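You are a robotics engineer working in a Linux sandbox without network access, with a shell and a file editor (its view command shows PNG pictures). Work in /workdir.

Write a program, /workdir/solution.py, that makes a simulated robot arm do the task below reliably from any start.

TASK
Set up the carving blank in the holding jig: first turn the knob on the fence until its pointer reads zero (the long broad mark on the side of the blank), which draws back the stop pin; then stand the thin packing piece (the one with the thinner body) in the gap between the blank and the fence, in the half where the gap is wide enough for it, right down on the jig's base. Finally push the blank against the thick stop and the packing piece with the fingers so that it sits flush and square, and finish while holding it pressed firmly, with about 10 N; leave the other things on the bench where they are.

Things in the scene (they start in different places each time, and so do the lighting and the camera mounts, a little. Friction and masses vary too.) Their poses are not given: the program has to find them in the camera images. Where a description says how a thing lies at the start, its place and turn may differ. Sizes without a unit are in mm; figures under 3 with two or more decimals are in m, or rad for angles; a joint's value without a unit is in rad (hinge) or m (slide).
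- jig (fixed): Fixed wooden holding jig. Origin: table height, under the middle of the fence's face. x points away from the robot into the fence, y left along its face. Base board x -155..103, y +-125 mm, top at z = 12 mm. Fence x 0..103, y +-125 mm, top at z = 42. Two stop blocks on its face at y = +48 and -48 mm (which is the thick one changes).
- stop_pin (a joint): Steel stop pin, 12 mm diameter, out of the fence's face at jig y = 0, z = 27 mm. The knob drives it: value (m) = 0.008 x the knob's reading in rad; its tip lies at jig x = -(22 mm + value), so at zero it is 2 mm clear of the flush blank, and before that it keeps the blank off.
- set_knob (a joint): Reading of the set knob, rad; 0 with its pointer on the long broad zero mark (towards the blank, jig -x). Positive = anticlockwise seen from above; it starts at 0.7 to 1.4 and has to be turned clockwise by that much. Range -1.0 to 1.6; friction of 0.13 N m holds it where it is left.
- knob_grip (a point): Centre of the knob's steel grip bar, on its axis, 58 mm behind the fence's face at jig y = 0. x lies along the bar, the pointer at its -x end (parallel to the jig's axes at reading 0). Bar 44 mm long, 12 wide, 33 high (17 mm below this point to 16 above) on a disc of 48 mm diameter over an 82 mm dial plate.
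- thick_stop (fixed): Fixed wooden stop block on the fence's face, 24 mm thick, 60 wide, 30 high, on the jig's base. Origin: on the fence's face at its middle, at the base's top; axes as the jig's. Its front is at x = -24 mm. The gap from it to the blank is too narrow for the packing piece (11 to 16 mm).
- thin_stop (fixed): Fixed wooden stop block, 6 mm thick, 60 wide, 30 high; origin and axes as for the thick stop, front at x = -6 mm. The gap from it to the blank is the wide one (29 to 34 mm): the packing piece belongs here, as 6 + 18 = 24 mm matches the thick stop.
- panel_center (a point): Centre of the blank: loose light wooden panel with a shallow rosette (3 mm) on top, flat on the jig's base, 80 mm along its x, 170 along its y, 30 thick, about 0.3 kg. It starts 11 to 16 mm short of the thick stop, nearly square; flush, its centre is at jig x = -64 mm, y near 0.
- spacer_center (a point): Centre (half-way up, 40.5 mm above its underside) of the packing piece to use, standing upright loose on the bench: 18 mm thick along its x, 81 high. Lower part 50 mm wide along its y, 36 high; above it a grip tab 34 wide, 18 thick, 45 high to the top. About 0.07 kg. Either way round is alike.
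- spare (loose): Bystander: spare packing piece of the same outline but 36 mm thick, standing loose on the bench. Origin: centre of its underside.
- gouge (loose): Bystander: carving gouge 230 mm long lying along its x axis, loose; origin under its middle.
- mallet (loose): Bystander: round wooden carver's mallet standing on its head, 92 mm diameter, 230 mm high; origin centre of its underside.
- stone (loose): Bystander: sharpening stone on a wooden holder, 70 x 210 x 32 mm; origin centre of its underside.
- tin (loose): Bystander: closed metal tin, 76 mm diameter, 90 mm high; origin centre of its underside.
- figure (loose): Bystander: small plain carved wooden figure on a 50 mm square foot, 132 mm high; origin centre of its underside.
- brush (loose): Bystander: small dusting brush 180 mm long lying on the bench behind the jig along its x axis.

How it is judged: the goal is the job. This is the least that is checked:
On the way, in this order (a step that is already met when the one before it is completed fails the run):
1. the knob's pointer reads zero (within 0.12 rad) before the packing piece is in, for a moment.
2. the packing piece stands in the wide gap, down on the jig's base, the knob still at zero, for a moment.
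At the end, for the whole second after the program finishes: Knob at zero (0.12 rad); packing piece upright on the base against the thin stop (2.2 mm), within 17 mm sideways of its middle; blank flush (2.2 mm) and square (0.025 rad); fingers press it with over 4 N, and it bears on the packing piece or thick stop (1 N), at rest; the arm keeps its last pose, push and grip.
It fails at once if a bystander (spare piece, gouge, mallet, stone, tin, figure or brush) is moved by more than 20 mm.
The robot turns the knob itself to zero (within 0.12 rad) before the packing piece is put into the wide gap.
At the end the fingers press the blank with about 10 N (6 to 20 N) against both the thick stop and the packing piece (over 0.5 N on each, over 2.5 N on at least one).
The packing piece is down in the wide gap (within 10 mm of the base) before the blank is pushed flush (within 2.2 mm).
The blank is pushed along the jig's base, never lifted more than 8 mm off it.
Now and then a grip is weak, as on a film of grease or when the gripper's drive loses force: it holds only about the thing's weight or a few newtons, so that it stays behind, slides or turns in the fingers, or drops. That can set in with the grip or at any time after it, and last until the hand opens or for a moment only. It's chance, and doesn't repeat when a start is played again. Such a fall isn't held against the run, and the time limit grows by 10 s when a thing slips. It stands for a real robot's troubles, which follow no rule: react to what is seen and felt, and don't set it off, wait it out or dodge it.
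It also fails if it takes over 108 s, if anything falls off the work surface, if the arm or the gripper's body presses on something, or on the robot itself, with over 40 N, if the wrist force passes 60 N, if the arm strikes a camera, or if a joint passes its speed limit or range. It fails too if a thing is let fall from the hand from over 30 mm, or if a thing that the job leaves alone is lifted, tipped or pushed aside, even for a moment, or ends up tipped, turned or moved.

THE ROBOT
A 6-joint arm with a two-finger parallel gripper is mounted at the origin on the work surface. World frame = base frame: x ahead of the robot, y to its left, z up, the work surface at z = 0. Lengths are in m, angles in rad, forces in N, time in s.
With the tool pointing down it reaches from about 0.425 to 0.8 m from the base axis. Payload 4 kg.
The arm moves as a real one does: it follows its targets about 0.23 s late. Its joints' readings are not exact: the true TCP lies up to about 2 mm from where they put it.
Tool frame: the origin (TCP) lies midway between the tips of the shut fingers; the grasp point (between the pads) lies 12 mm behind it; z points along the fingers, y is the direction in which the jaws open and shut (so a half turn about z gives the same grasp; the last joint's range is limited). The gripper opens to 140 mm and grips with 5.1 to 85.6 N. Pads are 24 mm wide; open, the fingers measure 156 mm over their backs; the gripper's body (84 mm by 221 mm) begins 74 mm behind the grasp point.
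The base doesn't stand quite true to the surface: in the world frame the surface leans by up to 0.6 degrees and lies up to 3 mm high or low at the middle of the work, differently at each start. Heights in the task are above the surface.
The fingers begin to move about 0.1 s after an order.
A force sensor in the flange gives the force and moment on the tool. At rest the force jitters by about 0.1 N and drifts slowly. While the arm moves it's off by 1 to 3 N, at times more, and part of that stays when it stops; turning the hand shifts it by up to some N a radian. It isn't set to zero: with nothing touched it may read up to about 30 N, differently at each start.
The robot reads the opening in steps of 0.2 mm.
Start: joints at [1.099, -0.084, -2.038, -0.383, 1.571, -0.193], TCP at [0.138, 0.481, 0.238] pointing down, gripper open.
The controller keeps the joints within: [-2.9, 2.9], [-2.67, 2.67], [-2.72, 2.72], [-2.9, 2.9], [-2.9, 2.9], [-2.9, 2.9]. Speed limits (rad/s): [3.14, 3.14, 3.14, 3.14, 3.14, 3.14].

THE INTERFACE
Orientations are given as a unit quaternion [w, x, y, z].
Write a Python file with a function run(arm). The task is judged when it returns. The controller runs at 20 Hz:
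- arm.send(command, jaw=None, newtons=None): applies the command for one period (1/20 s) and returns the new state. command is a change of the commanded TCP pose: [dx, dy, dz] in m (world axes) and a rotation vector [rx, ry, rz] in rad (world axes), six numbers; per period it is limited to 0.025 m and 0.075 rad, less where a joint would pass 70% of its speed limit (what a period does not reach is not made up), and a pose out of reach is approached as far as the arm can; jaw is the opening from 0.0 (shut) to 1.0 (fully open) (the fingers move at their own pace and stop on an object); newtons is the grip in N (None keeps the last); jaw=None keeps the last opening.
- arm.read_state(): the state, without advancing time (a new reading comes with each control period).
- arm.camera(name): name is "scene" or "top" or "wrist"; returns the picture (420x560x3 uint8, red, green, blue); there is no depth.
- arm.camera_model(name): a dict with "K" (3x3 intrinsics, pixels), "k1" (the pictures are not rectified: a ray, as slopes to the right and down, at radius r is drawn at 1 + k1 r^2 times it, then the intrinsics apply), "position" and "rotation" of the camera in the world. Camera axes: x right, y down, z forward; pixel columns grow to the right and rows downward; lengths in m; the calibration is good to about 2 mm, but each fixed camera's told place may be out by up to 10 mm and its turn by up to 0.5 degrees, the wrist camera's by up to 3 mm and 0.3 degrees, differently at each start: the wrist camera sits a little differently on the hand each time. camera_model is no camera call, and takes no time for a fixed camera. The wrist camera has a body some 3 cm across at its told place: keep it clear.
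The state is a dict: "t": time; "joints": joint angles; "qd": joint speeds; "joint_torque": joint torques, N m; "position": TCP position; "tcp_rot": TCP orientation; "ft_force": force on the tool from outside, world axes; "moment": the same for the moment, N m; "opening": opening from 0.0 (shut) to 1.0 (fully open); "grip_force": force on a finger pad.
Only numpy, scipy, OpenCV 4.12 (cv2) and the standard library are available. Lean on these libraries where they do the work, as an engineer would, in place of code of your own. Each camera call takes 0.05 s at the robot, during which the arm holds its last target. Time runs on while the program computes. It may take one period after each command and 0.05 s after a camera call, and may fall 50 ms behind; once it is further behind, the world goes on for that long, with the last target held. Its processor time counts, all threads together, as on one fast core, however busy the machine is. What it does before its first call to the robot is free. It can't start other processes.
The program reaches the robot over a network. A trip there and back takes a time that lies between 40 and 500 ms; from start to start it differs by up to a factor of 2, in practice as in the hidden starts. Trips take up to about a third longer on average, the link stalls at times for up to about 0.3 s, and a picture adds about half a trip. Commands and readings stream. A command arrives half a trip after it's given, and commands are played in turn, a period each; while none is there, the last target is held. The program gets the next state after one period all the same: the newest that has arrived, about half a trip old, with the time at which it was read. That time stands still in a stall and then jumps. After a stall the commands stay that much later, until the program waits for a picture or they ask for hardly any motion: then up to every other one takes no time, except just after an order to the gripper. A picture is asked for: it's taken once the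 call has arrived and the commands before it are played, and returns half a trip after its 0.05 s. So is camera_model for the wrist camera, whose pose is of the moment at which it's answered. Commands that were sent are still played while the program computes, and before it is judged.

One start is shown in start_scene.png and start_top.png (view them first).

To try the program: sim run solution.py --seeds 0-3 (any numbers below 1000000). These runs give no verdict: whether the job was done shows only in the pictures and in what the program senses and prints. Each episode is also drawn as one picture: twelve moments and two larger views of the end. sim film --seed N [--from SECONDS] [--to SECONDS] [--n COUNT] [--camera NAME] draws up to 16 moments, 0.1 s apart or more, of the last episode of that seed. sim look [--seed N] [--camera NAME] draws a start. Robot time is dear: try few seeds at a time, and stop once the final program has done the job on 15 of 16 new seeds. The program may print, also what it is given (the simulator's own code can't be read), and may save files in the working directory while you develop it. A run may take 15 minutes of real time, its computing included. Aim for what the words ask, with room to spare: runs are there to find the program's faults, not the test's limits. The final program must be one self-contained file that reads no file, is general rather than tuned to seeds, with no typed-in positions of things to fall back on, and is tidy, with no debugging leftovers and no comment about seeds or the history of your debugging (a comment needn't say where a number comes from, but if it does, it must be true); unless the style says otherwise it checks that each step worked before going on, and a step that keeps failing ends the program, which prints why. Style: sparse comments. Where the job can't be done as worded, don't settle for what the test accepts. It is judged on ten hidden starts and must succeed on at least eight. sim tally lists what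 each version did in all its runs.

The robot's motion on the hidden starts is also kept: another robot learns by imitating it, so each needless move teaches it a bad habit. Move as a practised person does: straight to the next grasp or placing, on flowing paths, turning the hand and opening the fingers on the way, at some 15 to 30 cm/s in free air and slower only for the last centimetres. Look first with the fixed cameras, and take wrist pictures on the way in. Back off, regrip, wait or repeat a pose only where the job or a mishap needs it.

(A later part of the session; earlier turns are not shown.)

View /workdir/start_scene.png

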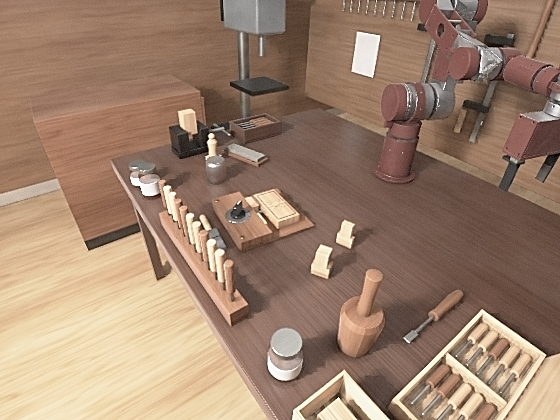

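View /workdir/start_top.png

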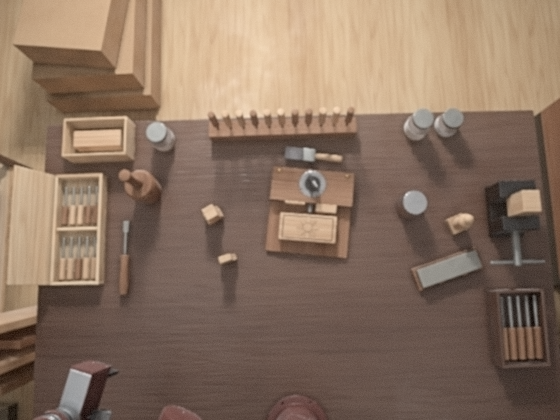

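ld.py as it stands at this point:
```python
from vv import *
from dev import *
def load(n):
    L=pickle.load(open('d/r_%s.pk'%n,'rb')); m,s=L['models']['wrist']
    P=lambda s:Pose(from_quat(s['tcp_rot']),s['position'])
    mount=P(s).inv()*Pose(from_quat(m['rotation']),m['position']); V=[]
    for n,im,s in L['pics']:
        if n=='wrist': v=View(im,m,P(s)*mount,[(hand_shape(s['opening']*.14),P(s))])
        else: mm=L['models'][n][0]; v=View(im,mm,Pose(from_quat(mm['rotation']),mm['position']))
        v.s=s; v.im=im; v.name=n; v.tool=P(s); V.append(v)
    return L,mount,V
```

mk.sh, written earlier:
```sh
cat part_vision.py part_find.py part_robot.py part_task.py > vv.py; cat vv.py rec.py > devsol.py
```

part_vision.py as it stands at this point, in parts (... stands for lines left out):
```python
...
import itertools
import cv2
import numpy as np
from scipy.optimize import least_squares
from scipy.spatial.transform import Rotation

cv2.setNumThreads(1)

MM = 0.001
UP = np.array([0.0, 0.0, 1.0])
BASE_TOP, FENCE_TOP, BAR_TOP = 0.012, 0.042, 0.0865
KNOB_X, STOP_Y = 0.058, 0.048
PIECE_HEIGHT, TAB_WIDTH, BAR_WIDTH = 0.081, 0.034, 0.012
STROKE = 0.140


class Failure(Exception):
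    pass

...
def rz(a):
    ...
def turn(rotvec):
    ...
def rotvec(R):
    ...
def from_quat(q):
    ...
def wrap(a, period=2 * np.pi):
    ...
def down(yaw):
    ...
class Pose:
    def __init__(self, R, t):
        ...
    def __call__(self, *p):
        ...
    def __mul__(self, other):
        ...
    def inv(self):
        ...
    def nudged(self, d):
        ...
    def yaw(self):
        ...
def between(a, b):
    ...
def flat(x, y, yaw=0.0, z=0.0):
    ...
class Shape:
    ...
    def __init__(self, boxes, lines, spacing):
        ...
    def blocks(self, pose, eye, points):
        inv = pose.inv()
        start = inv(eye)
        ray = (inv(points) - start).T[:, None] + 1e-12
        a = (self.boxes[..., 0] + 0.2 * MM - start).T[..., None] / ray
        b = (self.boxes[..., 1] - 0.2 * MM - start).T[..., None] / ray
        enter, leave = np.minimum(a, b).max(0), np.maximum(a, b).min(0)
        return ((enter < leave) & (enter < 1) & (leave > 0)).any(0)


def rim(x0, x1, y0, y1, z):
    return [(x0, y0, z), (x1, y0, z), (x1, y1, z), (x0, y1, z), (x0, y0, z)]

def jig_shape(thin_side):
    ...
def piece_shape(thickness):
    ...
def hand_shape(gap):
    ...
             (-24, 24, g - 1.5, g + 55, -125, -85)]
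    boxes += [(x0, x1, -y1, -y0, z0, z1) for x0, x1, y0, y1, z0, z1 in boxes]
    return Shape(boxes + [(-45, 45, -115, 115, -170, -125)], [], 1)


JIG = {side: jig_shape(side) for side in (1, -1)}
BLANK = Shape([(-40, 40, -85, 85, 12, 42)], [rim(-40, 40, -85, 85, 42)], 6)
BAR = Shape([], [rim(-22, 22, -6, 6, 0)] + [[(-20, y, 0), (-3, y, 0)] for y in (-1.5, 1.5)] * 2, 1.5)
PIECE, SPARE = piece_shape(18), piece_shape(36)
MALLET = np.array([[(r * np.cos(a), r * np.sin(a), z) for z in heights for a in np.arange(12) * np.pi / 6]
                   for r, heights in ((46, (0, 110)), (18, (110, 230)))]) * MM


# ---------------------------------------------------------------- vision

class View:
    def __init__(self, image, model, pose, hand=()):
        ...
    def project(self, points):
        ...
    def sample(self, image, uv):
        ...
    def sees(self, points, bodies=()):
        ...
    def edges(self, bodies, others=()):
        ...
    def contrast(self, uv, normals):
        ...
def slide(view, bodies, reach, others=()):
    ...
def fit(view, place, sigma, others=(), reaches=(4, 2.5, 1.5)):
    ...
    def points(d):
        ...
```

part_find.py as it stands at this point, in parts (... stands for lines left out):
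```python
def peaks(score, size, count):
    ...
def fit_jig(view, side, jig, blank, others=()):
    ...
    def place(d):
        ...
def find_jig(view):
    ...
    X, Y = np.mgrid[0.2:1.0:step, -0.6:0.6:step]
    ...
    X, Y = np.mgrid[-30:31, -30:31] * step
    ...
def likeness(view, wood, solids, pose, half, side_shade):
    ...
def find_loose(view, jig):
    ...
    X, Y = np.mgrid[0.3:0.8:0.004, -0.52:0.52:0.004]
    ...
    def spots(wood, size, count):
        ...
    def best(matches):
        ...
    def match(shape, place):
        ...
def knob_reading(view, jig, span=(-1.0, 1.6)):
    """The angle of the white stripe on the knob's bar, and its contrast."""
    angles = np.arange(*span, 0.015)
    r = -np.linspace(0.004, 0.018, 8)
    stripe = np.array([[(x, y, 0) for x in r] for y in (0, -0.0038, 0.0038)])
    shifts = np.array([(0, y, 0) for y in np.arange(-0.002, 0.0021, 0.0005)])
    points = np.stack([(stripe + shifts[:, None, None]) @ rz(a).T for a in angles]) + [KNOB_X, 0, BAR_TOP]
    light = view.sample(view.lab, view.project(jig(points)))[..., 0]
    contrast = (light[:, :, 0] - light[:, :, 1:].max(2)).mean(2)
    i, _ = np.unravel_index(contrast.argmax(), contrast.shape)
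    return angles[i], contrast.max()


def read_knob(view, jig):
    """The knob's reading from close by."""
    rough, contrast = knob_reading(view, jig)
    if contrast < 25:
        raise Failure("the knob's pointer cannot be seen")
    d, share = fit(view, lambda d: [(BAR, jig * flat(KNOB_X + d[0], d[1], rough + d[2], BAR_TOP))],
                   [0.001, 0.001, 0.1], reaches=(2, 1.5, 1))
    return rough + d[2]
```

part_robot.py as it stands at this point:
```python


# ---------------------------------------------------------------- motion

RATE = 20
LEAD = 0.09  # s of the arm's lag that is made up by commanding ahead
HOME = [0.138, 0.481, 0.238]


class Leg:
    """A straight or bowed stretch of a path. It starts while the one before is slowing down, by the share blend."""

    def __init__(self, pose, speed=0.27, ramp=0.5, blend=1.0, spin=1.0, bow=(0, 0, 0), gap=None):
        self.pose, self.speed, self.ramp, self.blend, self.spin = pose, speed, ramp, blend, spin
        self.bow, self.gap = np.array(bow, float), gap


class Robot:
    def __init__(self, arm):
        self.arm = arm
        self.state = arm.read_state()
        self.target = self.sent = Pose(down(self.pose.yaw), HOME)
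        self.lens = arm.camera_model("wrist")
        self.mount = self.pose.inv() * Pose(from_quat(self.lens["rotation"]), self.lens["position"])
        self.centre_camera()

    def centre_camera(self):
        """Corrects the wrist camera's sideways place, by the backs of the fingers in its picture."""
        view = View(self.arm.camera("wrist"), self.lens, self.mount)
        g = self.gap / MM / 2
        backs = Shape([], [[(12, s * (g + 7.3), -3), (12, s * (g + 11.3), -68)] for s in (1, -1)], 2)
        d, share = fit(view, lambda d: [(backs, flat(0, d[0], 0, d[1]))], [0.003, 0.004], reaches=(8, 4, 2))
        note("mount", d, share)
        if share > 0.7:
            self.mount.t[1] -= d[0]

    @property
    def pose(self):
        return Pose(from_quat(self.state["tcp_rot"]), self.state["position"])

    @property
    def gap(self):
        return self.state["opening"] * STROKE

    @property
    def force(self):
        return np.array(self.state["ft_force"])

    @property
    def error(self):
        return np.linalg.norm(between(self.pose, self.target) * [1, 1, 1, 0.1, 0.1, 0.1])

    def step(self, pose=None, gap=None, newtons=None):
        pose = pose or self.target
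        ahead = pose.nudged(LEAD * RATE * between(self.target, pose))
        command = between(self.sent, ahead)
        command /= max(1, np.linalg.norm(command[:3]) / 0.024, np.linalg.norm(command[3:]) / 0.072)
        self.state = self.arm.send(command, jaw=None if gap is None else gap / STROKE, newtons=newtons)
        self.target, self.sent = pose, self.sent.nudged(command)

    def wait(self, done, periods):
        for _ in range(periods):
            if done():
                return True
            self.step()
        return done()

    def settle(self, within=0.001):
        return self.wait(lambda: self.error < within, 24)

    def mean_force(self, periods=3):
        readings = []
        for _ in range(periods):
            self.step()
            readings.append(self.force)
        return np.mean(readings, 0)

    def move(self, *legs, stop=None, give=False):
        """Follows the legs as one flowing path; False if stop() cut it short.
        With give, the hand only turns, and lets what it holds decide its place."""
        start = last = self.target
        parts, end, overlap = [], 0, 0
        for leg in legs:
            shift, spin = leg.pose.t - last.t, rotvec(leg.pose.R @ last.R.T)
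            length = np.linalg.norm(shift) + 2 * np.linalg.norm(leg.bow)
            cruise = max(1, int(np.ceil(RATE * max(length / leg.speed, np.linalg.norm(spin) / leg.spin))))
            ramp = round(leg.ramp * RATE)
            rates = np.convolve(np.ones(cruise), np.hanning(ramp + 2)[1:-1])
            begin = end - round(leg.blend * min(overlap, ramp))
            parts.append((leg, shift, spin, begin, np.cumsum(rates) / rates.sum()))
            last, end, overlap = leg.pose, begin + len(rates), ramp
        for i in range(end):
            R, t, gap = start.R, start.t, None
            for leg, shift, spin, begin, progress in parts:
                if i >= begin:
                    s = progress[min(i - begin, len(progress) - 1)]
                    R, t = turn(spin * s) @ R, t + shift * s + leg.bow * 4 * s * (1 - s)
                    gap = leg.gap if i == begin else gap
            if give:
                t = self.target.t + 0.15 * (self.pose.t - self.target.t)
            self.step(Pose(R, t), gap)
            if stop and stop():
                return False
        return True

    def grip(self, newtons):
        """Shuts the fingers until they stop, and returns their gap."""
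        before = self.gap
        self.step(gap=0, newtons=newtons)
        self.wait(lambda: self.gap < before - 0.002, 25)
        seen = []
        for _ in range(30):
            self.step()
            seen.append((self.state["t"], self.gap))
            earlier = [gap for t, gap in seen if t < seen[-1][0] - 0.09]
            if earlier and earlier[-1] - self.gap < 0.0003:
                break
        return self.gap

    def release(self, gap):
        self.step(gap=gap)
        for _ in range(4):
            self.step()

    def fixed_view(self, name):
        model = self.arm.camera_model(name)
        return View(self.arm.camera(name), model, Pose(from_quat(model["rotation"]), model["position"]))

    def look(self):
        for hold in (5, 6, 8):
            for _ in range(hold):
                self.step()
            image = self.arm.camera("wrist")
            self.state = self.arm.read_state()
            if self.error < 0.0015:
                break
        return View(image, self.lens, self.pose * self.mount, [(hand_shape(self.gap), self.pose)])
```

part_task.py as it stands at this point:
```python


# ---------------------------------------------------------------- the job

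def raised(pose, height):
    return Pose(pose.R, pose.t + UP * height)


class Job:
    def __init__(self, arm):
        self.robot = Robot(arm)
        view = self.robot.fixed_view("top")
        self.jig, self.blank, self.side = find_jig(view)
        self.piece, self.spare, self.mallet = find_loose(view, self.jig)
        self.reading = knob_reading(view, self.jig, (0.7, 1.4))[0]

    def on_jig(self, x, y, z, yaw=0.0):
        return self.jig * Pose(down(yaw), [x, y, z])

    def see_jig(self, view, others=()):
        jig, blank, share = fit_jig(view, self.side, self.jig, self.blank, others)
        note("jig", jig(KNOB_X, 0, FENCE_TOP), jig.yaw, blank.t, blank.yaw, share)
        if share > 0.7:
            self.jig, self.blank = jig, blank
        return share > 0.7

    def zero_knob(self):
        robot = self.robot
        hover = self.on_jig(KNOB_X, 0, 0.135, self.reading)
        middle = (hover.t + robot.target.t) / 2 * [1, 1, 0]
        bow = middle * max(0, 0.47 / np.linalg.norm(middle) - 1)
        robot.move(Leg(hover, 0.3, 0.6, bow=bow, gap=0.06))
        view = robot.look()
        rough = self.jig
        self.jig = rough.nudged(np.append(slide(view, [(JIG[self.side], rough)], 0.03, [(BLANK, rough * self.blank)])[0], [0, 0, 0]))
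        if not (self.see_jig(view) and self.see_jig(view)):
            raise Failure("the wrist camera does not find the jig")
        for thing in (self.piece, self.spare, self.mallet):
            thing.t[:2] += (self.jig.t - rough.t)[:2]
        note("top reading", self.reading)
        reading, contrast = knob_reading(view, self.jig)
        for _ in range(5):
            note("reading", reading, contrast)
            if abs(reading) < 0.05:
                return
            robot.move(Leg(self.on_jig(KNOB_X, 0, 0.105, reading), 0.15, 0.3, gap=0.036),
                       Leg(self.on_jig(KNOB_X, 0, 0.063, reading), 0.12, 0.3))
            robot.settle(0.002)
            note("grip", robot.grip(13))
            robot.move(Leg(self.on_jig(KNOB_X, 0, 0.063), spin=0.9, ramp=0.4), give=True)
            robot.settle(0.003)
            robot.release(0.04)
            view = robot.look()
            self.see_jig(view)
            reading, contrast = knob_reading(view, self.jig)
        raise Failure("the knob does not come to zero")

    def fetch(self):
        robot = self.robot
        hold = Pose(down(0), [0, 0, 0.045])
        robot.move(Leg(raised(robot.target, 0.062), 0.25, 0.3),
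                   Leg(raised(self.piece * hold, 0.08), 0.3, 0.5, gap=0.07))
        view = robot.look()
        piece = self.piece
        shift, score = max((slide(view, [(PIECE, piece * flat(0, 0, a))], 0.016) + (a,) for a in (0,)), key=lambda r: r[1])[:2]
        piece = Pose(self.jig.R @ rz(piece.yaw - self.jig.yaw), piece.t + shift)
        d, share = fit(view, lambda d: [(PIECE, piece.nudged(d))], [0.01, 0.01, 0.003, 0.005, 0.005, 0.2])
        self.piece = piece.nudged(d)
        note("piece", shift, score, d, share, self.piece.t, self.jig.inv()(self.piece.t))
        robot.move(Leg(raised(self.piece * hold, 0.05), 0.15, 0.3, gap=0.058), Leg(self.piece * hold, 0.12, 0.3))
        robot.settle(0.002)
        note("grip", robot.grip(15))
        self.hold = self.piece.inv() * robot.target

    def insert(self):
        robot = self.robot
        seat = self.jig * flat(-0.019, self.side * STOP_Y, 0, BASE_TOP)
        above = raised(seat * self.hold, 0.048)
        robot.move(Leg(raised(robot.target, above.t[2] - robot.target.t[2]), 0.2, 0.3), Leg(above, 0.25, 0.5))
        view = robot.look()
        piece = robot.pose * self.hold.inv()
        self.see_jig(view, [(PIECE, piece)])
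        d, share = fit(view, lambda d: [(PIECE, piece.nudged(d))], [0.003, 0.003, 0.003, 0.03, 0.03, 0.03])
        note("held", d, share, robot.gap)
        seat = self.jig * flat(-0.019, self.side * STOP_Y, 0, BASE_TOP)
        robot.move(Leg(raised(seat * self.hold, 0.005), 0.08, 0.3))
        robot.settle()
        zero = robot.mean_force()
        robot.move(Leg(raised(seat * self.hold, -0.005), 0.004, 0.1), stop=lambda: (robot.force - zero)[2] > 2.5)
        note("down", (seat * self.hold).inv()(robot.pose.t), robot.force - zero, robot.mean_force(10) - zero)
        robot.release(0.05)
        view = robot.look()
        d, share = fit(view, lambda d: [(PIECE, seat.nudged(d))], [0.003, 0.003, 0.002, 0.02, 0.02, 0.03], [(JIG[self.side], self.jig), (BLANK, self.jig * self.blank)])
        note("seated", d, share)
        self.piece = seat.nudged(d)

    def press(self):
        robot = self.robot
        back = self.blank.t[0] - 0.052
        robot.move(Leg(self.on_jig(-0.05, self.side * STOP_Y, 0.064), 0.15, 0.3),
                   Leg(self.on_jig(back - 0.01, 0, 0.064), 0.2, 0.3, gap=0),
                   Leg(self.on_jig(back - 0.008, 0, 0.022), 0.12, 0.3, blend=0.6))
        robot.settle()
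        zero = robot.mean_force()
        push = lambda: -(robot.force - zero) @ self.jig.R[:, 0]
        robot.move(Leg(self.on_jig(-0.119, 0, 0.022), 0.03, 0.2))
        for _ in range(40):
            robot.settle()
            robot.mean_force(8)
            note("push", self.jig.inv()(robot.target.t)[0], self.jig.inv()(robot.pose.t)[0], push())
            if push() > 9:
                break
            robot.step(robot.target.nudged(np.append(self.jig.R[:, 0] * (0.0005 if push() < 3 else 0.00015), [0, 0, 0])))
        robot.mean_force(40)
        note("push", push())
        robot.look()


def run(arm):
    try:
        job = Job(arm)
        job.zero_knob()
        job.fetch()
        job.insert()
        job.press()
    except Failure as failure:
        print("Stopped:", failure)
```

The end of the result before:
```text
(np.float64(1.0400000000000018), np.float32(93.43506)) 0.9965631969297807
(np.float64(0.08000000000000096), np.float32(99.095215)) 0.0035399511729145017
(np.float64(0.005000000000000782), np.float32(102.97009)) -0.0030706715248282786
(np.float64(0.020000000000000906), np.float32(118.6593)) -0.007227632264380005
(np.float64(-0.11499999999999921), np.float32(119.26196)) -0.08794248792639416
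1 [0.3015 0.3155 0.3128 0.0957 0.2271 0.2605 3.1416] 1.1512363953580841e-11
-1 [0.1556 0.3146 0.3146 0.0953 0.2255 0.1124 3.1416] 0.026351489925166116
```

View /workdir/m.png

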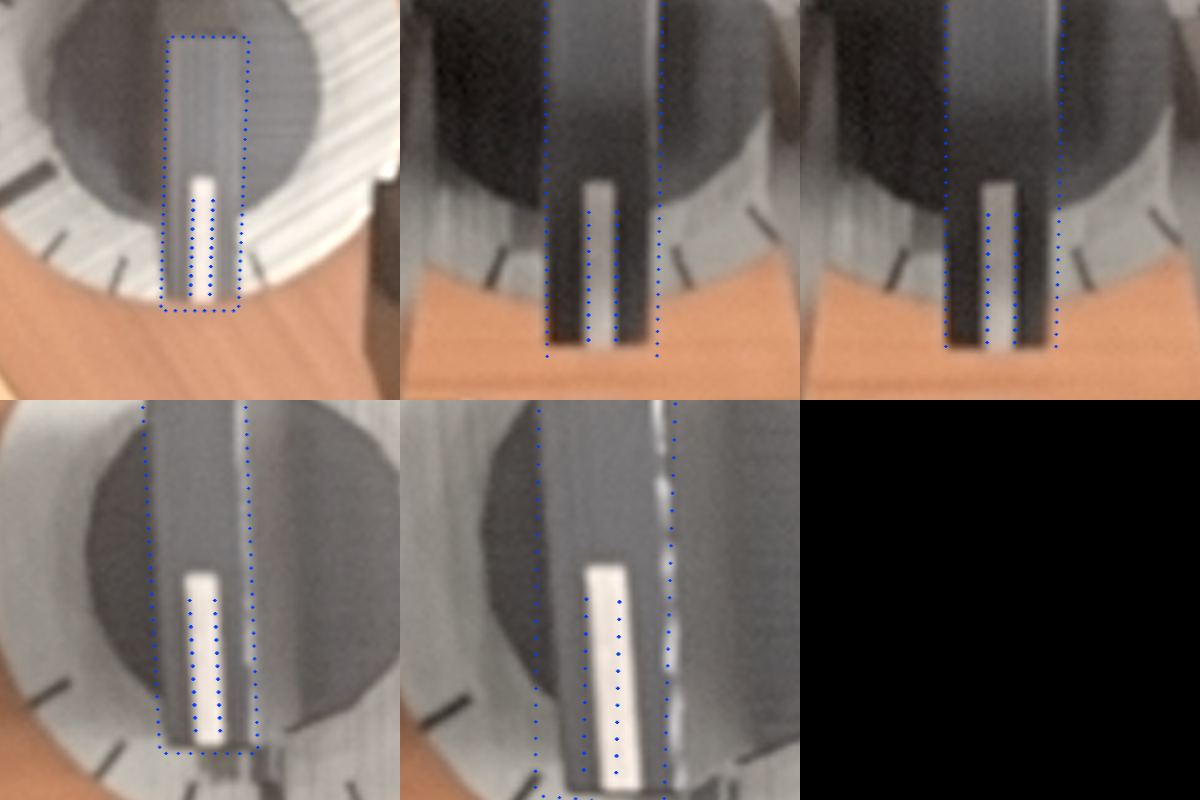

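```bash
cd /workdir; python3 - <<'E'
s=open('part_vision.py').read()
s=s.replace("0.042, 0.0865","0.042, 0.0855")
s=s.replace("BAR = Shape([], [rim(-22, 22, -6, 6, 0)] + [[(-20, y, 0), (-3, y, 0)] for y in (-1.5, 1.5)] * 2, 1.5)",
"BAR = Shape([], [[(-20, y, 0), (-1, y, 0)] for y in (-1.7, 1.7)] * 2 + [[(-21, y, 0), (21, y, 0)] for y in (-6, 6)], 1.5)")
s=s.replace("PIECE_HEIGHT, TAB_WIDTH, BAR_WIDTH = 0.081, 0.034, 0.012","TAB_WIDTH, PIECE_THICKNESS, BAR_WIDTH = 0.034, 0.018, 0.012")
s=s.replace('''        return ((enter < leave) & (enter < 1) & (leave > 0)).any(0)
''','''        return ((enter < leave) & (enter < 1) & (leave > 0)).any(0)

    def distance(self, pose, points):
        local = pose.inv()(points)[:, None]
        return np.linalg.norm(local - np.clip(local, self.boxes[..., 0], self.boxes[..., 1]), axis=2).min()
''')
s=s.replace('''def flat(''','''def moved(pose, shift):
    return Pose(pose.R, pose.t + shift)


def flat(''')
s=s.replace('''MALLET = np''','''MALLET_BOXES = Shape([(-42, 42, -42, 42, 0, 115), (-17, 17, -17, 17, 0, 230)], [], 1)
HAND = Shape([], [rim(*box, z) for box, heights in (((-42, 42, -111, 111), (-86, -115, -145, -175)),
                                                    ((45, 100, -22, 22), (-160, -200)),
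                                                    ((-45, 45, -45, 45), (-215, -260, -305)))
                  for z in heights], 15).points
MALLET = np''')
open('part_vision.py','w').write(s)

s=open('part_find.py').read()
a=s.index("    r = -np.linspace"); b=s.index("    i, _ = np.unravel")
s=s[:a]+'''    stripe = np.array([[(x, y, 0) for x in np.linspace(-19, -2, 8)] for y in (-1.2, 0, 1.2, -2.8, 2.8, -4, 4)]) * MM
    shifts = np.arange(-2, 2.1, 0.5)[:, None, None, None] * [0, MM, 0]
    points = np.stack([(stripe + shifts) @ rz(a).T for a in angles]) + [KNOB_X, 0, BAR_TOP]
    light = view.sample(view.lab, view.project(jig(points)))[..., 0]
    flanks = np.maximum(light[:, :, 3::2].mean(2), light[:, :, 4::2].mean(2))
    contrast = (light[:, :, :3].mean(2) - flanks).mean(2)
'''+s[b:]
s=s.replace("np.arange(*span, 0.015)","np.arange(*span, 0.02)").replace("if contrast < 25","if contrast < 20")
s+='''

def fit_piece(view, guess, sigma, others=(), reaches=(4, 2.5, 1.5)):
    """Refines the piece's pose; sigma is along and about its own axes, at its middle."""
    def place(d):
        return [(PIECE, guess * flat(0, 0, z=0.04) * Pose(turn(d[3:]), d[:3]) * flat(0, 0, z=-0.04))]

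    d, share = fit(view, place, sigma, others, reaches)
    return place(d)[0][1], share


def evidence(view, piece, others=(), ignore=None):
    """From 0 to 1: how strong the piece's edges are in the picture, and how much of it has the wood's colour."""
    _, uv, normals = view.edges([(PIECE, piece)], others)
    inside = piece([(0, y, z) for y in (-0.01, 0, 0.01) for z in np.linspace(0.008, 0.073, 7)])
    inside = inside[view.sees(inside, others)]
    if len(uv) < 25 or len(inside) < 5:
        return 0.0
    strength = view.contrast(uv[:, None] + np.linspace(-0.6, 0.6, 3)[:, None] * normals[:, None], normals[:, None]).max(1)
    if ignore is not None:
        strength *= 1 - 0.7 * view.sample(ignore, uv)
    colour = view.sample(view.smooth, view.project(inside))
    return np.mean(strength / (strength + 12)) * np.mean(np.clip((colour[:, 2] - colour[:, 1]) / 20, 0, 1))


# The piece standing, lying flat and lying on its edge, each with the outline and height of what faces up.
RESTS = [(flat(0, 0), rim(-9, 9, -17, 17, 81), np.pi),
         (Pose(turn([0, np.pi / 2, 0]), [-0.04, 0, 0.009]),
          [(x - 40, y, 18) for x, y in ((0, -25), (0, 25), (36, 25), (36, 17), (81, 17), (81, -17), (36, -17),
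                                        (36, -25), (0, -25))], 2 * np.pi),
         (Pose(turn([-np.pi / 2 - 0.09, 0, 0]), [0, -0.04, 0.028]), rim(-9, 9, -40, 41, 45), 2 * np.pi)]


def search_piece(view, jig, known, around):
    """Looks for the piece, however it rests, near a point on the bench or the jig. Returns its evidence and pose."""
    ignore = np.zeros(view.lab.shape[:2], np.float32)
    for u, v in np.int32(np.round(view.edges(known)[1])):
        cv2.circle(ignore, (int(u), int(v)), 4, 1, -1)
    cell, half = 0.002, 28
    X, Y = np.mgrid[-0.22:0.22:cell, -0.25:0.25:cell] + jig.inv()(around)[:2, None, None]

    def support(x, y):
        heights = [shape.corners[(np.abs((pose.inv() * jig)(x, y, 0)[:2] - shape.boxes[:, :2].mean(2))
                                  < np.diff(shape.boxes[:, :2])[..., 0] / 2).all(1), :, 2] for shape, pose in known[:2]]
        return min(FENCE_TOP, max(h.max(initial=0) for h in heights))

    candidates = []
    for (rest, outline, period), level in itertools.product(RESTS, (0.003, FENCE_TOP)):
        face = Shape([], [outline], 1.5)
        height = face.points[0, 2]
        uv = view.project(jig(np.dstack([X, Y, np.full_like(X, level + height)])))
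        patch = view.sample(view.smooth, uv)
        gx, gy = (cv2.Sobel(patch, -1, *order, scale=0.25) for order in ((0, 1), (1, 0)))
        power = (gx * gx + gy * gy).sum(2)
        weight = (1 - view.sample(ignore, uv)) / (power + 20 * np.sqrt(power) + 1e-6)
        field = cv2.GaussianBlur(np.dstack([(gy * gy - gx * gx).sum(2) * weight, -2 * (gx * gy).sum(2) * weight]),
                                 (0, 0), 0.7)
        wood = cv2.blur(np.clip((patch[..., 2] - patch[..., 1]) / 20, 0, 1), (7, 7))[half:-half, half:-half]
        yaws, scores = np.arange(0, period - 0.01, np.pi / 18), []
        for yaw in yaws:
            i, j = np.int32(np.round((face.points @ rz(yaw).T)[:, :2] / cell)).T + half
            angle = 2 * (np.arctan2(face.tangents[:, 1], face.tangents[:, 0]) + yaw)
            template = np.zeros((2 * half + 1, 2 * half + 1, 2), np.float32)
            np.add.at(template, (i, j), np.c_[np.cos(angle), np.sin(angle)] / len(i))
            scores.append(cv2.matchTemplate(field, template, cv2.TM_CCORR) * wood)
        scores = np.array(scores)
        for i, j in peaks(scores.max(0), 9, 4):
            spot = np.array([X[i + half, j + half], Y[i + half, j + half], level + height])
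            floor = support(*spot[:2])
            if abs(floor - level) < 0.015:
                sight = spot - jig.inv()(view.pose.t)
                x, y, _ = spot + sight * (floor - level) / sight[2]
                yaw = yaws[scores[:, i, j].argmax()]
                candidates += [jig * flat(x, y, yaw + flip, floor) * rest for flip in np.arange(0, period - 0.01, np.pi)]
    best = (0.0, None)
    for guess in candidates:
        piece, _ = fit_piece(view, guess, [0.003] * 3 + [0.07] * 3, known[2:], (3, 1.5))
        best = max(best, (evidence(view, piece, known[2:], ignore), piece), key=lambda r: r[0])
    return best
'''
open('part_find.py','w').write(s)
E
cat > part_robot.py <<'E'


# ---------------------------------------------------------------- motion

RATE = 20
LEAD = 0.09  # s of the arm's lag that is made up by commanding ahead
HOME = [0.138, 0.481, 0.238]
SHOULDER, UPPER_ARM, FOREARM, SIDESTEP, WRIST, TOOL = 0.3015, 0.3155, 0.3128, 0.0957, 0.2271, 0.2605


def last_joint(pose):
    """The last joint's angle at a tool pose, or NaN if the arm can't take that pose comfortably."""
    w = pose(0, 0, -TOOL)
    heading = rz(np.arctan2(w[1], w[0]) - np.arcsin(min(1, SIDESTEP / np.hypot(*w[:2]))))
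    w, R = w @ heading, heading.T @ pose.R
    pitch = np.arctan2(-R[2, 2], R[0, 2])
    axis = np.array([np.sin(pitch), 0, np.cos(pitch)])
    r, _, z = w - WRIST * axis
    angle = np.arctan2(-axis @ R[:, 1], axis @ R[:, 0])
    stretch = np.hypot(r, z - SHOULDER) / (UPPER_ARM + FOREARM)
    ok = 0.24 < stretch < 0.97 and r > 0.13 and z > 0.13 and abs(R[1, 2]) < 0.94 and abs(angle) < 2.8
    return angle if ok else np.nan


def compliance(point):
    """The downward-pointing tool's give, in m/N: soft in one direction, up and away from the base."""
    soft = 0.6 * np.append(point[:2], 0) / np.hypot(*point[:2]) + 0.8 * UP
    return (0.035 * np.eye(3) + 0.33 * np.outer(soft, soft)) * MM


class Leg:
    """A straight or bowed stretch of a path. It starts while the one before is slowing down, by the share blend."""

    def __init__(self, pose, speed=0.29, ramp=0.5, blend=1.0, spin=0.9, bow=(0, 0, 0), gap=None):
        self.pose, self.speed, self.ramp, self.blend, self.spin = pose, speed, ramp, blend, spin
        self.bow, self.gap = np.array(bow, float), gap

    def change(self, whole, share):
        return whole * share + np.append(self.bow, [0, 0, 0]) * 4 * share * (1 - share)


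class Robot:
    def __init__(self, arm):
        self.arm = arm
        self.state = arm.read_state()
        self.target = self.sent = Pose(down(self.pose.yaw), HOME)
        self.lens = arm.camera_model("wrist")
        self.state = arm.read_state()
        self.mount = self.pose.inv() * Pose(from_quat(self.lens["rotation"]), self.lens["position"])
        self.trip = 0.6
        self.centre_camera()

    def centre_camera(self):
        """Corrects the wrist camera's sideways place, by the backs of the fingers in its picture."""
        view = View(self.picture("wrist"), self.lens, self.mount)
        g = self.gap / MM / 2
        backs = Shape([], [[(12, s * (g + 7.3), -3), (12, s * (g + 11.3), -68)] for s in (1, -1)], 2)
        d, share = fit(view, lambda d: [(backs, flat(0, d[0], 0, d[1]))], [0.003, 0.004], reaches=(8, 4, 2))
        note("mount", d, share)
        if share > 0.7:
            self.mount.t[1] -= d[0]

    @property
    def pose(self):
        return Pose(from_quat(self.state["tcp_rot"]), self.state["position"])

    @property
    def gap(self):
        return self.state["opening"] * STROKE

    @property
    def force(self):
        return np.array(self.state["ft_force"])

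    @property
    def error(self):
        return np.linalg.norm(between(self.pose, self.target) * [1, 1, 1, 0.1, 0.1, 0.1])

    @property
    def delay(self):
        """From a command to the reading of its effect."""
        return self.trip + 0.2

    def step(self, pose=None, gap=None, newtons=None):
        pose = pose or self.target
        command = between(self.sent, pose.nudged(LEAD * RATE * between(self.target, pose)))
        command /= max(1, np.linalg.norm(command[:3]) / 0.024, np.linalg.norm(command[3:]) / 0.072)
        self.state = self.arm.send(command, jaw=None if gap is None else gap / STROKE, newtons=newtons)
        self.target, self.sent = pose, self.sent.nudged(command)

    def wait(self, done, seconds):
        for _ in range(round(seconds * RATE)):
            if done():
                return True
            self.step()
        return done()

    def pause(self, seconds):
        self.wait(lambda: False, seconds)

    def settle(self, within):
        self.wait(lambda: self.error < within, self.delay + 0.6)

    def mean_force(self, periods=3):
        readings = [self.force]
        while len(readings) < periods:
            self.step()
            readings.append(self.force)
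        return np.mean(readings, 0)

    def move(self, *legs, stop=None, give=False):
        """Follows the legs as one flowing path; False if stop() cut it short.
        With give, the hand only turns, and lets what it holds decide its place."""
        start = last = self.target
        parts, end, overlap = [], 0, 0
        for leg in legs:
            whole = between(last, leg.pose)
            length = np.hypot(np.linalg.norm(whole[:3]), 4 * np.linalg.norm(leg.bow))
            cruise = max(1, int(np.ceil(RATE * max(length / leg.speed, np.linalg.norm(whole[3:]) / leg.spin))))
            ramp = round(leg.ramp * RATE)
            rates = np.convolve(np.ones(cruise), np.hanning(ramp + 2)[1:-1])
            begin = end - round(leg.blend * min(overlap, ramp))
            parts.append((leg, whole, begin, np.cumsum(rates) / rates.sum()))
            last, end, overlap = leg.pose, max(end, begin + len(rates)), ramp
        for i in range(end):
            pose, gap = start, None
            for leg, whole, begin, progress in parts:
                if i >= begin:
                    pose = pose.nudged(leg.change(whole, progress[min(i - begin, len(progress) - 1)]))
                    gap = leg.gap if i == begin else gap
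            if give:
                pose = Pose(pose.R, self.target.t + 0.15 * (self.pose.t - self.target.t))
            previous = self.target
            self.step(pose, gap)
            if stop and stop():
                self.brake(between(previous, pose))
                return False
        return True

    def brake(self, rate):
        while np.linalg.norm(rate * [1, 1, 1, 0.1, 0.1, 0.1]) > 0.002:
            rate = rate * 0.55
            self.step(self.target.nudged(rate))

    def touch_down(self, pose, above, below, stop):
        """Lowers the hand until it feels the ground near pose: briskly at first, slowly from just above it.
        Returns the height over pose at which it was felt, or None."""
        zero = self.force
        if self.move(Leg(moved(pose, above * UP), 0.1, 0.35), stop=lambda: stop() or (self.force - zero)[2] > 6):
            self.wait(lambda: self.error < 0.002 or (self.force - zero)[2] > 6, self.delay + 0.4)
            if self.error < 0.002:
                zero = self.mean_force(2)
        felt = lambda: (self.force - zero)[2] > 2.2
        if not (stop() or felt()):
            if self.move(Leg(moved(pose, -below * UP), 0.003 / self.delay, 0.1), stop=lambda: stop() or felt()):
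                self.wait(felt, self.delay)
        if not felt():
            return None
        height = self.pose.t[2] - pose.t[2]
        self.move(Leg(Pose(self.target.R, self.pose.t), 0.2, 0.1))
        return height

    def grip(self, newtons):
        """Shuts the fingers until they stop, and returns their gap."""
        before = self.gap
        self.step(gap=0, newtons=newtons)
        self.wait(lambda: self.gap < before - 0.002, self.delay + 0.8)
        seen = []
        for _ in range(2 * RATE):
            seen.append((self.state["t"], self.gap))
            earlier = [gap for t, gap in seen if t < seen[-1][0] - 0.03]
            if earlier and earlier[-1] - self.gap < 0.0015:
                break
            self.step()
        return self.gap

    def picture(self, name):
        before = self.arm.read_state()["t"]
        image = self.arm.camera(name)
        self.state = self.arm.read_state()
        self.trip = np.clip((self.state["t"] - before - 0.05) / 1.4, 0.04, self.trip)
        return image

    def fixed_view(self, name):
        model = self.arm.camera_model(name)
        return View(self.picture(name), model, Pose(from_quat(model["rotation"]), model["position"]))

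    def look(self, wait=0.25):
        for _ in range(3):
            self.pause(wait)
            image = self.picture("wrist")
            if np.abs(self.state["qd"]).max() < 0.03:
                break
            wait = 0.2
        return View(image, self.lens, self.pose * self.mount, [(hand_shape(self.gap), self.pose)])
E
cat > part_task.py <<'E'


# ---------------------------------------------------------------- the job

OPEN = 0.07
CARRY_HEIGHT = 0.09
PUSH = 10.5


def standing(piece):
    return piece.R[2, 2] > 0.9


class Job:
    def __init__(self, arm):
        self.robot = Robot(arm)
        view = self.robot.fixed_view("top")
        self.jig, self.blank, self.side = find_jig(view)
        self.piece, self.spare, self.mallet = find_loose(view, self.jig)
        self.reading = knob_reading(view, self.jig, (0.7, 1.41))[0]
        self.piece_home = self.hold = None
        note("top", self.jig.t, self.side, self.reading, self.piece.t, self.spare.t, self.mallet.t, self.robot.trip)

    @property
    def known(self):
        return [(JIG[self.side], self.jig), (BLANK, self.jig * self.blank), (SPARE, self.spare)]

    @property
    def seat(self):
        """Where the piece is stood: in the wide gap, a little nearer the thin stop than the blank."""
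        face = self.blank(0.04, self.side * STOP_Y - self.blank.t[1], 0)[0]
        play = -0.006 - PIECE_THICKNESS - face
        return self.jig * flat(-0.015 - 0.4 * play, self.side * STOP_Y, 0, BASE_TOP)

    def on_jig(self, x, y, z, yaw=0.0):
        return self.jig * Pose(down(yaw), [x, y, z])

    def on_bench(self, pose):
        x, y, _ = self.jig.inv()(pose.t)
        return self.jig * flat(x, y, pose.yaw - self.jig.yaw)

    def see_jig(self, view, others=()):
        jig, blank, share = fit_jig(view, self.side, self.jig, self.blank, others)
        note("jig", jig(KNOB_X, 0, FENCE_TOP), jig.yaw, blank.t, blank.yaw, share)
        if share > 0.7:
            self.jig, self.blank = jig, blank
        return share > 0.7

    def clearance(self, pose):
        points = pose(HAND)
        bodies = self.known + [(MALLET_BOXES, self.mallet)]
        return min(points[:, 2].min() - 0.02, *(shape.distance(at, points) for shape, at in bodies))

    def route(self, start, goal, **options):
        """Legs from start to goal: straight if the arm and the things around allow it, else bowed."""
        across = np.cross(goal.t - start.t, UP)
        across /= np.linalg.norm(across) + 1e-9
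        whole = between(start, goal)
        ways = [[goal]]
        if np.linalg.norm(whole[3:]) > 1:
            middle = (start.t + goal.t) / 2
            ways.append([Pose(down(np.arctan2(middle[1], middle[0])), middle), goal])
        margin = min(0.02, self.clearance(start) - MM, self.clearance(goal) - MM)
        bows = [0 * UP] + [size * way for size in (0.03, 0.06, 0.1) for way in (across, -across, UP)]
        for bow, way in itertools.product(bows, ways):
            legs = [Leg(pose, bow=bow, **options) for pose in way]
            poses = [a.nudged(leg.change(between(a, leg.pose), s))
                     for a, leg in zip([start] + way, legs) for s in np.linspace(0, 1, 13)]
            if (np.abs(np.diff([last_joint(p) for p in poses])) < 1).all() and min(map(self.clearance, poses)) > margin:
                return legs
        return None

    def travel(self, rise, goal, stop=None, **options):
        robot = self.robot
        lifted = moved(robot.target, max(rise, 0) * UP)
        legs = self.route(lifted, goal, **options)
        if legs is None:
            raise Failure("there is no clear way for the hand")
        if rise > 0.003:
            legs.insert(0, Leg(lifted, 0.22, 0.3))
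        return robot.move(*legs, stop=stop)

    # ------------------------------------------------------------ the knob

    def zero_knob(self):
        robot, rough = self.robot, self.jig
        self.travel(0, self.on_jig(KNOB_X, 0, 0.135, self.reading), gap=0.06)
        view = robot.look()
        self.jig = moved(rough, slide(view, self.known[:1], 0.03, self.known[1:2])[0])
        self.see_jig(view)
        if not self.see_jig(view):
            raise Failure("the wrist camera does not find the jig")
        self.piece, self.spare, self.mallet = (self.on_bench(moved(thing, self.jig.t - rough.t))
                                               for thing in (self.piece, self.spare, self.mallet))
        self.piece_home = self.piece
        reading = read_knob(view, self.jig)
        note("reading", reading)
        robot.move(Leg(self.on_jig(KNOB_X, 0, 0.11, reading), 0.15, 0.3, gap=0.04),
                   Leg(self.on_jig(KNOB_X, 0, 0.063, reading), 0.12, 0.35))
        for _ in range(5):
            robot.settle(0.002)
            note("grip", robot.grip(13))
            if robot.move(Leg(self.on_jig(KNOB_X, 0, 0.063), ramp=0.4), give=True,
                          stop=lambda: robot.gap > BAR_WIDTH + 0.008):
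                robot.pause(0.15)
            robot.step(gap=OPEN)
            view = robot.look(0.2)
            self.see_jig(view)
            reading = read_knob(view, self.jig)
            note("reading", reading)
            if abs(reading) < 0.06:
                return
            print(f"The knob reads {reading:.2f} rad: gripping it again.")
            robot.move(Leg(self.on_jig(KNOB_X, 0, 0.063, reading), 0.05, 0.3))
        raise Failure("the knob does not come to zero")

    # ------------------------------------------------------------ the packing piece

    def choose_hold(self):
        """The tool's pose on the standing piece: jaws across its tab, leaning back only to miss something."""
        def cost(hold):
            at = self.piece * hold
            if np.isnan(last_joint(at)):
                return np.inf
            room = min(self.clearance(moved(at, h * UP)) for h in (0, 0.04, 0.08))
            turning = np.linalg.norm(rotvec(at.R @ self.on_jig(0, 0, 0).R.T))
            return turning + 60 * max(0, 0.02 - room) + 10 * (room < 0.005)

        holds = [flat(0, 0, flip, 0.057) * Pose(turn([0, -lean, 0]) @ down(0), [0, 0, 0]) * flat(0, 0, z=0.012)
                 for flip in (0, np.pi) for lean in (0, 0.25, 0.5)]
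        hold = min(holds, key=cost)
        if cost(hold) > 10:
            raise Failure("there is no room to grip the packing piece")
        return hold

    def see_standing(self, view):
        others = self.known if self.jig.inv()(self.piece.t)[2] > 0.006 else self.known[2:]
        guess = moved(self.piece, slide(view, [(PIECE, self.piece)], 0.016, others)[0])
        piece, share = fit_piece(view, guess, [0.01, 0.01, 0.002, 0.005, 0.005, 0.2], others, (4, 3, 2, 1.5))
        note("piece", between(self.piece, piece), share, evidence(view, piece, others))
        if share > 0.6 and evidence(view, piece, others) > 0.3:
            self.piece = piece
            return True
        return False

    def search(self, around):
        """Finds the piece again after it was lost near a point."""
        robot = self.robot
        robot.step(gap=0.11)
        for dx, dy in ((-0.02, 0), (-0.05, -0.1), (-0.05, 0.1)):
            spot = np.array([around[0] + dx, around[1] + dy, 0])
            spot *= np.clip(np.linalg.norm(spot), 0.44, 0.72) / np.linalg.norm(spot)
            self.travel(0.13 - robot.target.t[2], Pose(down(self.jig.yaw), spot + 0.18 * UP))
            view = robot.look()
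            self.see_jig(view)
            score, piece = search_piece(view, self.jig, self.known, spot)
            note("search", score, piece and (piece.t, piece.R[2]))
            if score > 0.36:
                self.piece = piece
                return
        raise Failure("the packing piece is lost")

    def pick(self):
        robot = self.robot
        hold = self.choose_hold()
        hover = moved(self.piece * hold, 0.08 * UP)
        self.travel(min(0.125, hover.t[2]) - robot.target.t[2], hover, gap=OPEN)
        if not self.see_standing(robot.look()):
            return False
        goal, zero = self.piece * hold, robot.force
        if not robot.move(Leg(moved(goal, 0.055 * UP), 0.15, 0.3, gap=0.056), Leg(goal, 0.12, 0.35),
                          stop=lambda: np.linalg.norm(robot.force - zero) > 8):
            return False
        robot.settle(0.002)
        self.hold = self.piece.inv() * robot.target
        return abs(robot.grip(18) - TAB_WIDTH) < 0.003

    def see_held(self, view):
        """Updates the hold if the piece has slid or turned in the fingers."""
        tool = self.robot.pose
        expected = tool * self.hold.inv()
        piece, share = fit_piece(view, expected, [0.002, 0.0005, 0.002, 0.005, 0.03, 0.005])
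        note("held", between(expected, piece), share, evidence(view, piece))
        shift = np.linalg.norm(between(expected, piece) * [1, 1, 0.6, 0.04, 0.04, 0.04])
        if share > 0.8 and shift < 0.002:
            return
        guesses = [expected * flat(x, 0, 0, 0.06 - z) * Pose(turn([0, a, 0]), [0, 0, 0]) * flat(0, 0, z=-0.06)
                   for x in (-0.004, 0, 0.004) for z in np.arange(0, 0.036, 0.003) for a in np.arange(-4, 5) * 0.07]
        guesses.sort(key=lambda guess: -evidence(view, guess))
        fits = [fit_piece(view, guess, [0.002, 0.0005, 0.003, 0.005, 0.05, 0.005], (), (2.5, 1.5))[0] for guess in guesses[:5]]
        best = max(fits, key=lambda fitted: evidence(view, fitted))
        note("slid?", between(expected, best), evidence(view, best))
        self.hold = (best if evidence(view, best) > evidence(view, piece) + 0.03 else piece).inv() * tool

    def insert(self):
        """Carries the piece to the wide gap and stands it there; False if it was lost on the way."""
        robot = self.robot
        lost = lambda: robot.gap < TAB_WIDTH - 0.006
        # The piece is alike either way round: name its axes so that the camera ends up over the fence.
        if self.hold.R[0, 0] < 0:
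            self.hold = flat(0, 0, np.pi) * self.hold
        rise = max(0.05, CARRY_HEIGHT - self.jig.inv()(self.piece.t)[2])
        for _ in range(3):
            if not self.travel(rise, moved(self.seat * self.hold, (CARRY_HEIGHT - BASE_TOP) * UP), stop=lost):
                return False
            view = robot.look()
            if lost():
                return False
            self.see_jig(view, [(PIECE, robot.pose * self.hold.inv())])
            self.see_held(view)
            goal = self.seat * self.hold
            if np.linalg.norm(between(robot.target, goal) * [1, 1, 0, 0.05, 0.05, 0.05]) > 0.004:
                robot.move(Leg(Pose(goal.R, [*goal.t[:2], robot.target.t[2] - 0.01]), 0.1, 0.3), stop=lost)
            height = robot.touch_down(goal, 0.006, 0.006, lost)
            note("down", height)
            if lost():
                return False
            if height is None or height < 0.015:
                break
            print("The packing piece met the edge of the gap: lifting it again.")
            rise = 0.03
        robot.step(gap=0.054)
        self.piece = self.seat
        piece, share = fit_piece(robot.look(0.2), self.seat, [0.004, 0.003, 0.002, 0.01, 0.01, 0.05], self.known)
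        note("seated", between(self.seat, piece), share)
        self.piece = piece
        return share > 0.65 and self.seated()

    def seated(self):
        x, y, z = self.jig.inv()(self.piece.t)
        skew = wrap(self.piece.yaw - self.jig.yaw, np.pi)
        return (self.piece.R[2, 2] > 0.99 and -0.033 < x < -0.011 and abs(y - self.side * STOP_Y) < 0.011
                and abs(z - BASE_TOP) < 0.008 and abs(skew) < 0.3)

    def plan_righting(self):
        """A leaning hold on the fallen piece's tab, and a place on the bench where that hold can stand it up."""
        on_edge = abs(self.piece.R[2, 1]) > 0.7
        rise = np.eye(3)[int(on_edge)] * np.sign(self.piece.R[2, int(on_edge)])
        jaws = np.cross(UP, rise)
        plans = []
        for lean, flip in itertools.product((0.45, 0.7), (1, -1)):
            z = -np.cos(lean) * rise - np.sin(lean) * UP
            depth = 0 if on_edge else 0.007 - 0.012 * np.sin(lean)
            hold = Pose(np.c_[np.cross(flip * jaws, z), flip * jaws, z], 0.058 * UP - depth * rise)
            grasp = self.piece * hold
            if np.isnan(last_joint(grasp)) or self.clearance(grasp) < 0.005:
                continue
            for dx, dy, toward in itertools.product((0, -0.05, -0.1), (0, -0.05, 0.05), (-1.57, -1.2, -1.9)):
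                x, y, _ = self.piece_home.t + [dx, dy, 0]
                stand = self.on_bench(flat(x, y, toward - np.arctan2(rise[1], rise[0])))
                apart = min(shape.distance(at, stand(PIECE.points)) for shape, at in self.known)
                if np.hypot(x, y) > 0.45 and apart > 0.03 and self.clearance(stand * hold) > 0.015:
                    turning = np.linalg.norm(rotvec(stand.R @ self.piece.R.T))
                    plans.append((turning + 2 * lean + 3 * np.hypot(dx, dy), hold, stand))
        for _, hold, stand in sorted(plans, key=lambda plan: plan[0]):
            if self.route(moved(self.piece * hold, 0.11 * UP), moved(stand * hold, 0.08 * UP)):
                return hold, stand, PIECE_THICKNESS if on_edge else TAB_WIDTH
        raise Failure("the packing piece lies where it can't be picked up")

    def stand_up(self):
        robot = self.robot
        hold, stand, width = self.plan_righting()
        self.travel(0, moved(self.piece * hold * flat(0, 0, z=-0.04), 0.04 * UP), gap=OPEN)
        view = robot.look()
        guess = moved(self.piece, slide(view, [(PIECE, self.piece)], 0.008)[0])
        self.piece, share = fit_piece(view, guess, [0.003] * 3 + [0.05] * 3)
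        note("fallen", self.piece.t, self.piece.R[2], share)
        if share < 0.5:
            return False
        grasp = self.piece * hold
        robot.move(Leg(moved(grasp, 0.035 * UP), 0.12, 0.3, gap=width + 0.022))
        if robot.touch_down(grasp, 0.007, 0.002, lambda: False) is not None:
            robot.move(Leg(moved(robot.target, 0.002 * UP), 0.05, 0.1))
        hold = self.piece.inv() * robot.target
        robot.settle(0.002)
        if abs(robot.grip(25) - width) > 0.003:
            return False
        lost = lambda: robot.gap < width - 0.006
        if not self.travel(0.11, moved(stand * hold, 0.08 * UP), stop=lost):
            return False
        robot.pause(robot.delay)
        note("stand", robot.touch_down(stand * hold, 0.012, 0.012, lost))
        if lost():
            return False
        robot.step(gap=OPEN)
        robot.pause(0.3)
        self.piece = stand
        return True

    def place_piece(self):
        for _ in range(7):
            if not standing(self.piece):
                if self.stand_up():
                    continue
            elif self.pick() and self.insert():
                return
            print("The packing piece is not where it should be: looking for it.")
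            self.search(self.robot.pose.t)
            if self.seated():
                return
        raise Failure("the packing piece does not get into the gap")

    # ------------------------------------------------------------ the blank

    def press(self):
        robot = self.robot
        along = self.jig.R[:, 0]
        behind = self.blank.t[0] - 0.04 - 0.012 - 0.008
        x, y, z = self.jig.inv()(robot.target.t)
        clear = self.jig(x - 0.035, y, max(z, 0.064))
        robot.move(Leg(Pose(robot.target.R, clear), 0.15, 0.3),
                   Leg(self.on_jig(behind - 0.002, 0, 0.064 if z < 0.09 else 0.11), 0.2, 0.3, blend=0.7, gap=0),
                   Leg(self.on_jig(behind, 0, 0.021), 0.12, 0.3, blend=0.6))
        robot.settle(0.0015)
        zero, slack = robot.mean_force(4), robot.target.t - robot.pose.t
        felt = lambda: (zero - robot.force) @ along > 4
        wanted = PUSH * along - 1.0 * UP
        give = compliance(robot.target.t)
        creep = along + UP * (give @ wanted)[2] / (give @ wanted @ along)
        near = self.on_jig(-0.1195, 0, 0.021)
        if robot.move(Leg(near, 0.03, 0.25), Leg(moved(near, 0.012 * creep), 0.0028 / robot.delay, 0.25), stop=felt):
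            raise Failure("the blank does not meet the stops")
        note("contact", self.jig.inv()(robot.pose.t), zero - robot.force)
        robot.move(Leg(moved(Pose(near.R, robot.pose.t), slack + give @ wanted), 0.02, 0.15))
        for _ in range(8):
            robot.pause(robot.delay + 0.1)
            short = wanted - (zero - robot.mean_force())
            note("push", wanted - short, (wanted - short) @ along)
            if abs(short @ along) < 1.5 and abs(short[2]) < 2.5:
                break
            robot.move(Leg(moved(robot.target, 0.8 * give @ short), 0.02, 0.15))
        else:
            raise Failure("the push does not settle at 10 N")
        self.blank = flat(-0.064, self.blank.t[1])
        seen = self.see_jig(robot.look(0), [(PIECE, self.jig * flat(-0.015, self.side * STOP_Y, 0, BASE_TOP))])
        if not seen or abs(self.blank.t[0] + 0.064) > 0.002 or abs(self.blank.yaw) > 0.02:
            raise Failure("the blank is pressed, but does not look flush and square")
        print(f"Done: the blank is pressed home with {(zero - robot.force) @ along:.1f} N.")


def run(arm):
    try:
        job = Job(arm)
        job.zero_knob()
        job.place_piece()
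        job.press()
    except Failure as failure:
        print("Stopped:", failure)
E
sh mk.sh; cat > a10.py <<'E'
from ld import *
import time
L,m,V=load('9527'); o=[]
print(max(abs(last_joint(Pose(from_quat(s[2]['tcp_rot']),s[2]['position']))-s[2]['joints'][5]) for s in L['steps']))
jig=flat(.595,-.067,.19); bl=flat(-.0775,0)
for k in (2,3,4,6,7):
    v=V[k]; jig,bl,sh=fit_jig(v,-1,jig,bl); r=read_knob(v,jig); print(knob_reading(v,jig),r)
known=[(JIG[-1],jig),(BLANK,jig*bl),(SPARE,flat(.655,.26,.7))]
for k in (2,5,6,7,8):
    t=time.time(); sc,p=search_piece(V[k],jig,known,V[k].tool.t); print(k,sc,p and p.t,p and p.R[2],time.time()-t)
E
OMP_NUM_THREADS=1 python3 a10.py
```

```text
9.047068386913715e-05
(np.float64(1.0400000000000018), np.float32(78.88359)) 0.9986948710728852
(np.float64(0.020000000000000906), np.float32(89.12418)) 0.00023851920078136676
(np.float64(8.881784197001252e-16), np.float32(95.61172)) -0.0052645678018792465
(np.float64(8.881784197001252e-16), np.float32(106.960205)) -0.00990748646063626
(np.float64(8.881784197001252e-16), np.float32(114.175095)) 0.0005799498960442542
2 0.5288193 [ 0.5375 -0.0203  0.0393] [-0.0354 -0.0395  0.9986] 1.3204460144042969
5 0.62372446 [0.4963 0.3095 0.0011] [0.0125 0.002  0.9999] 1.3243539333343506
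6 0.5866107 [ 0.546  -0.184   0.0676] [ 0.0343 -0.999  -0.0298] 1.2455699443817139
7 0.38454777 [ 0.5557 -0.0712  0.0678] [ 0.0042 -0.9989 -0.0458] 1.300321340560913
8 0.49089134 [ 0.5892 -0.1164  0.0093] [-0.017   0.012   0.9998] 1.1787819862365723
```

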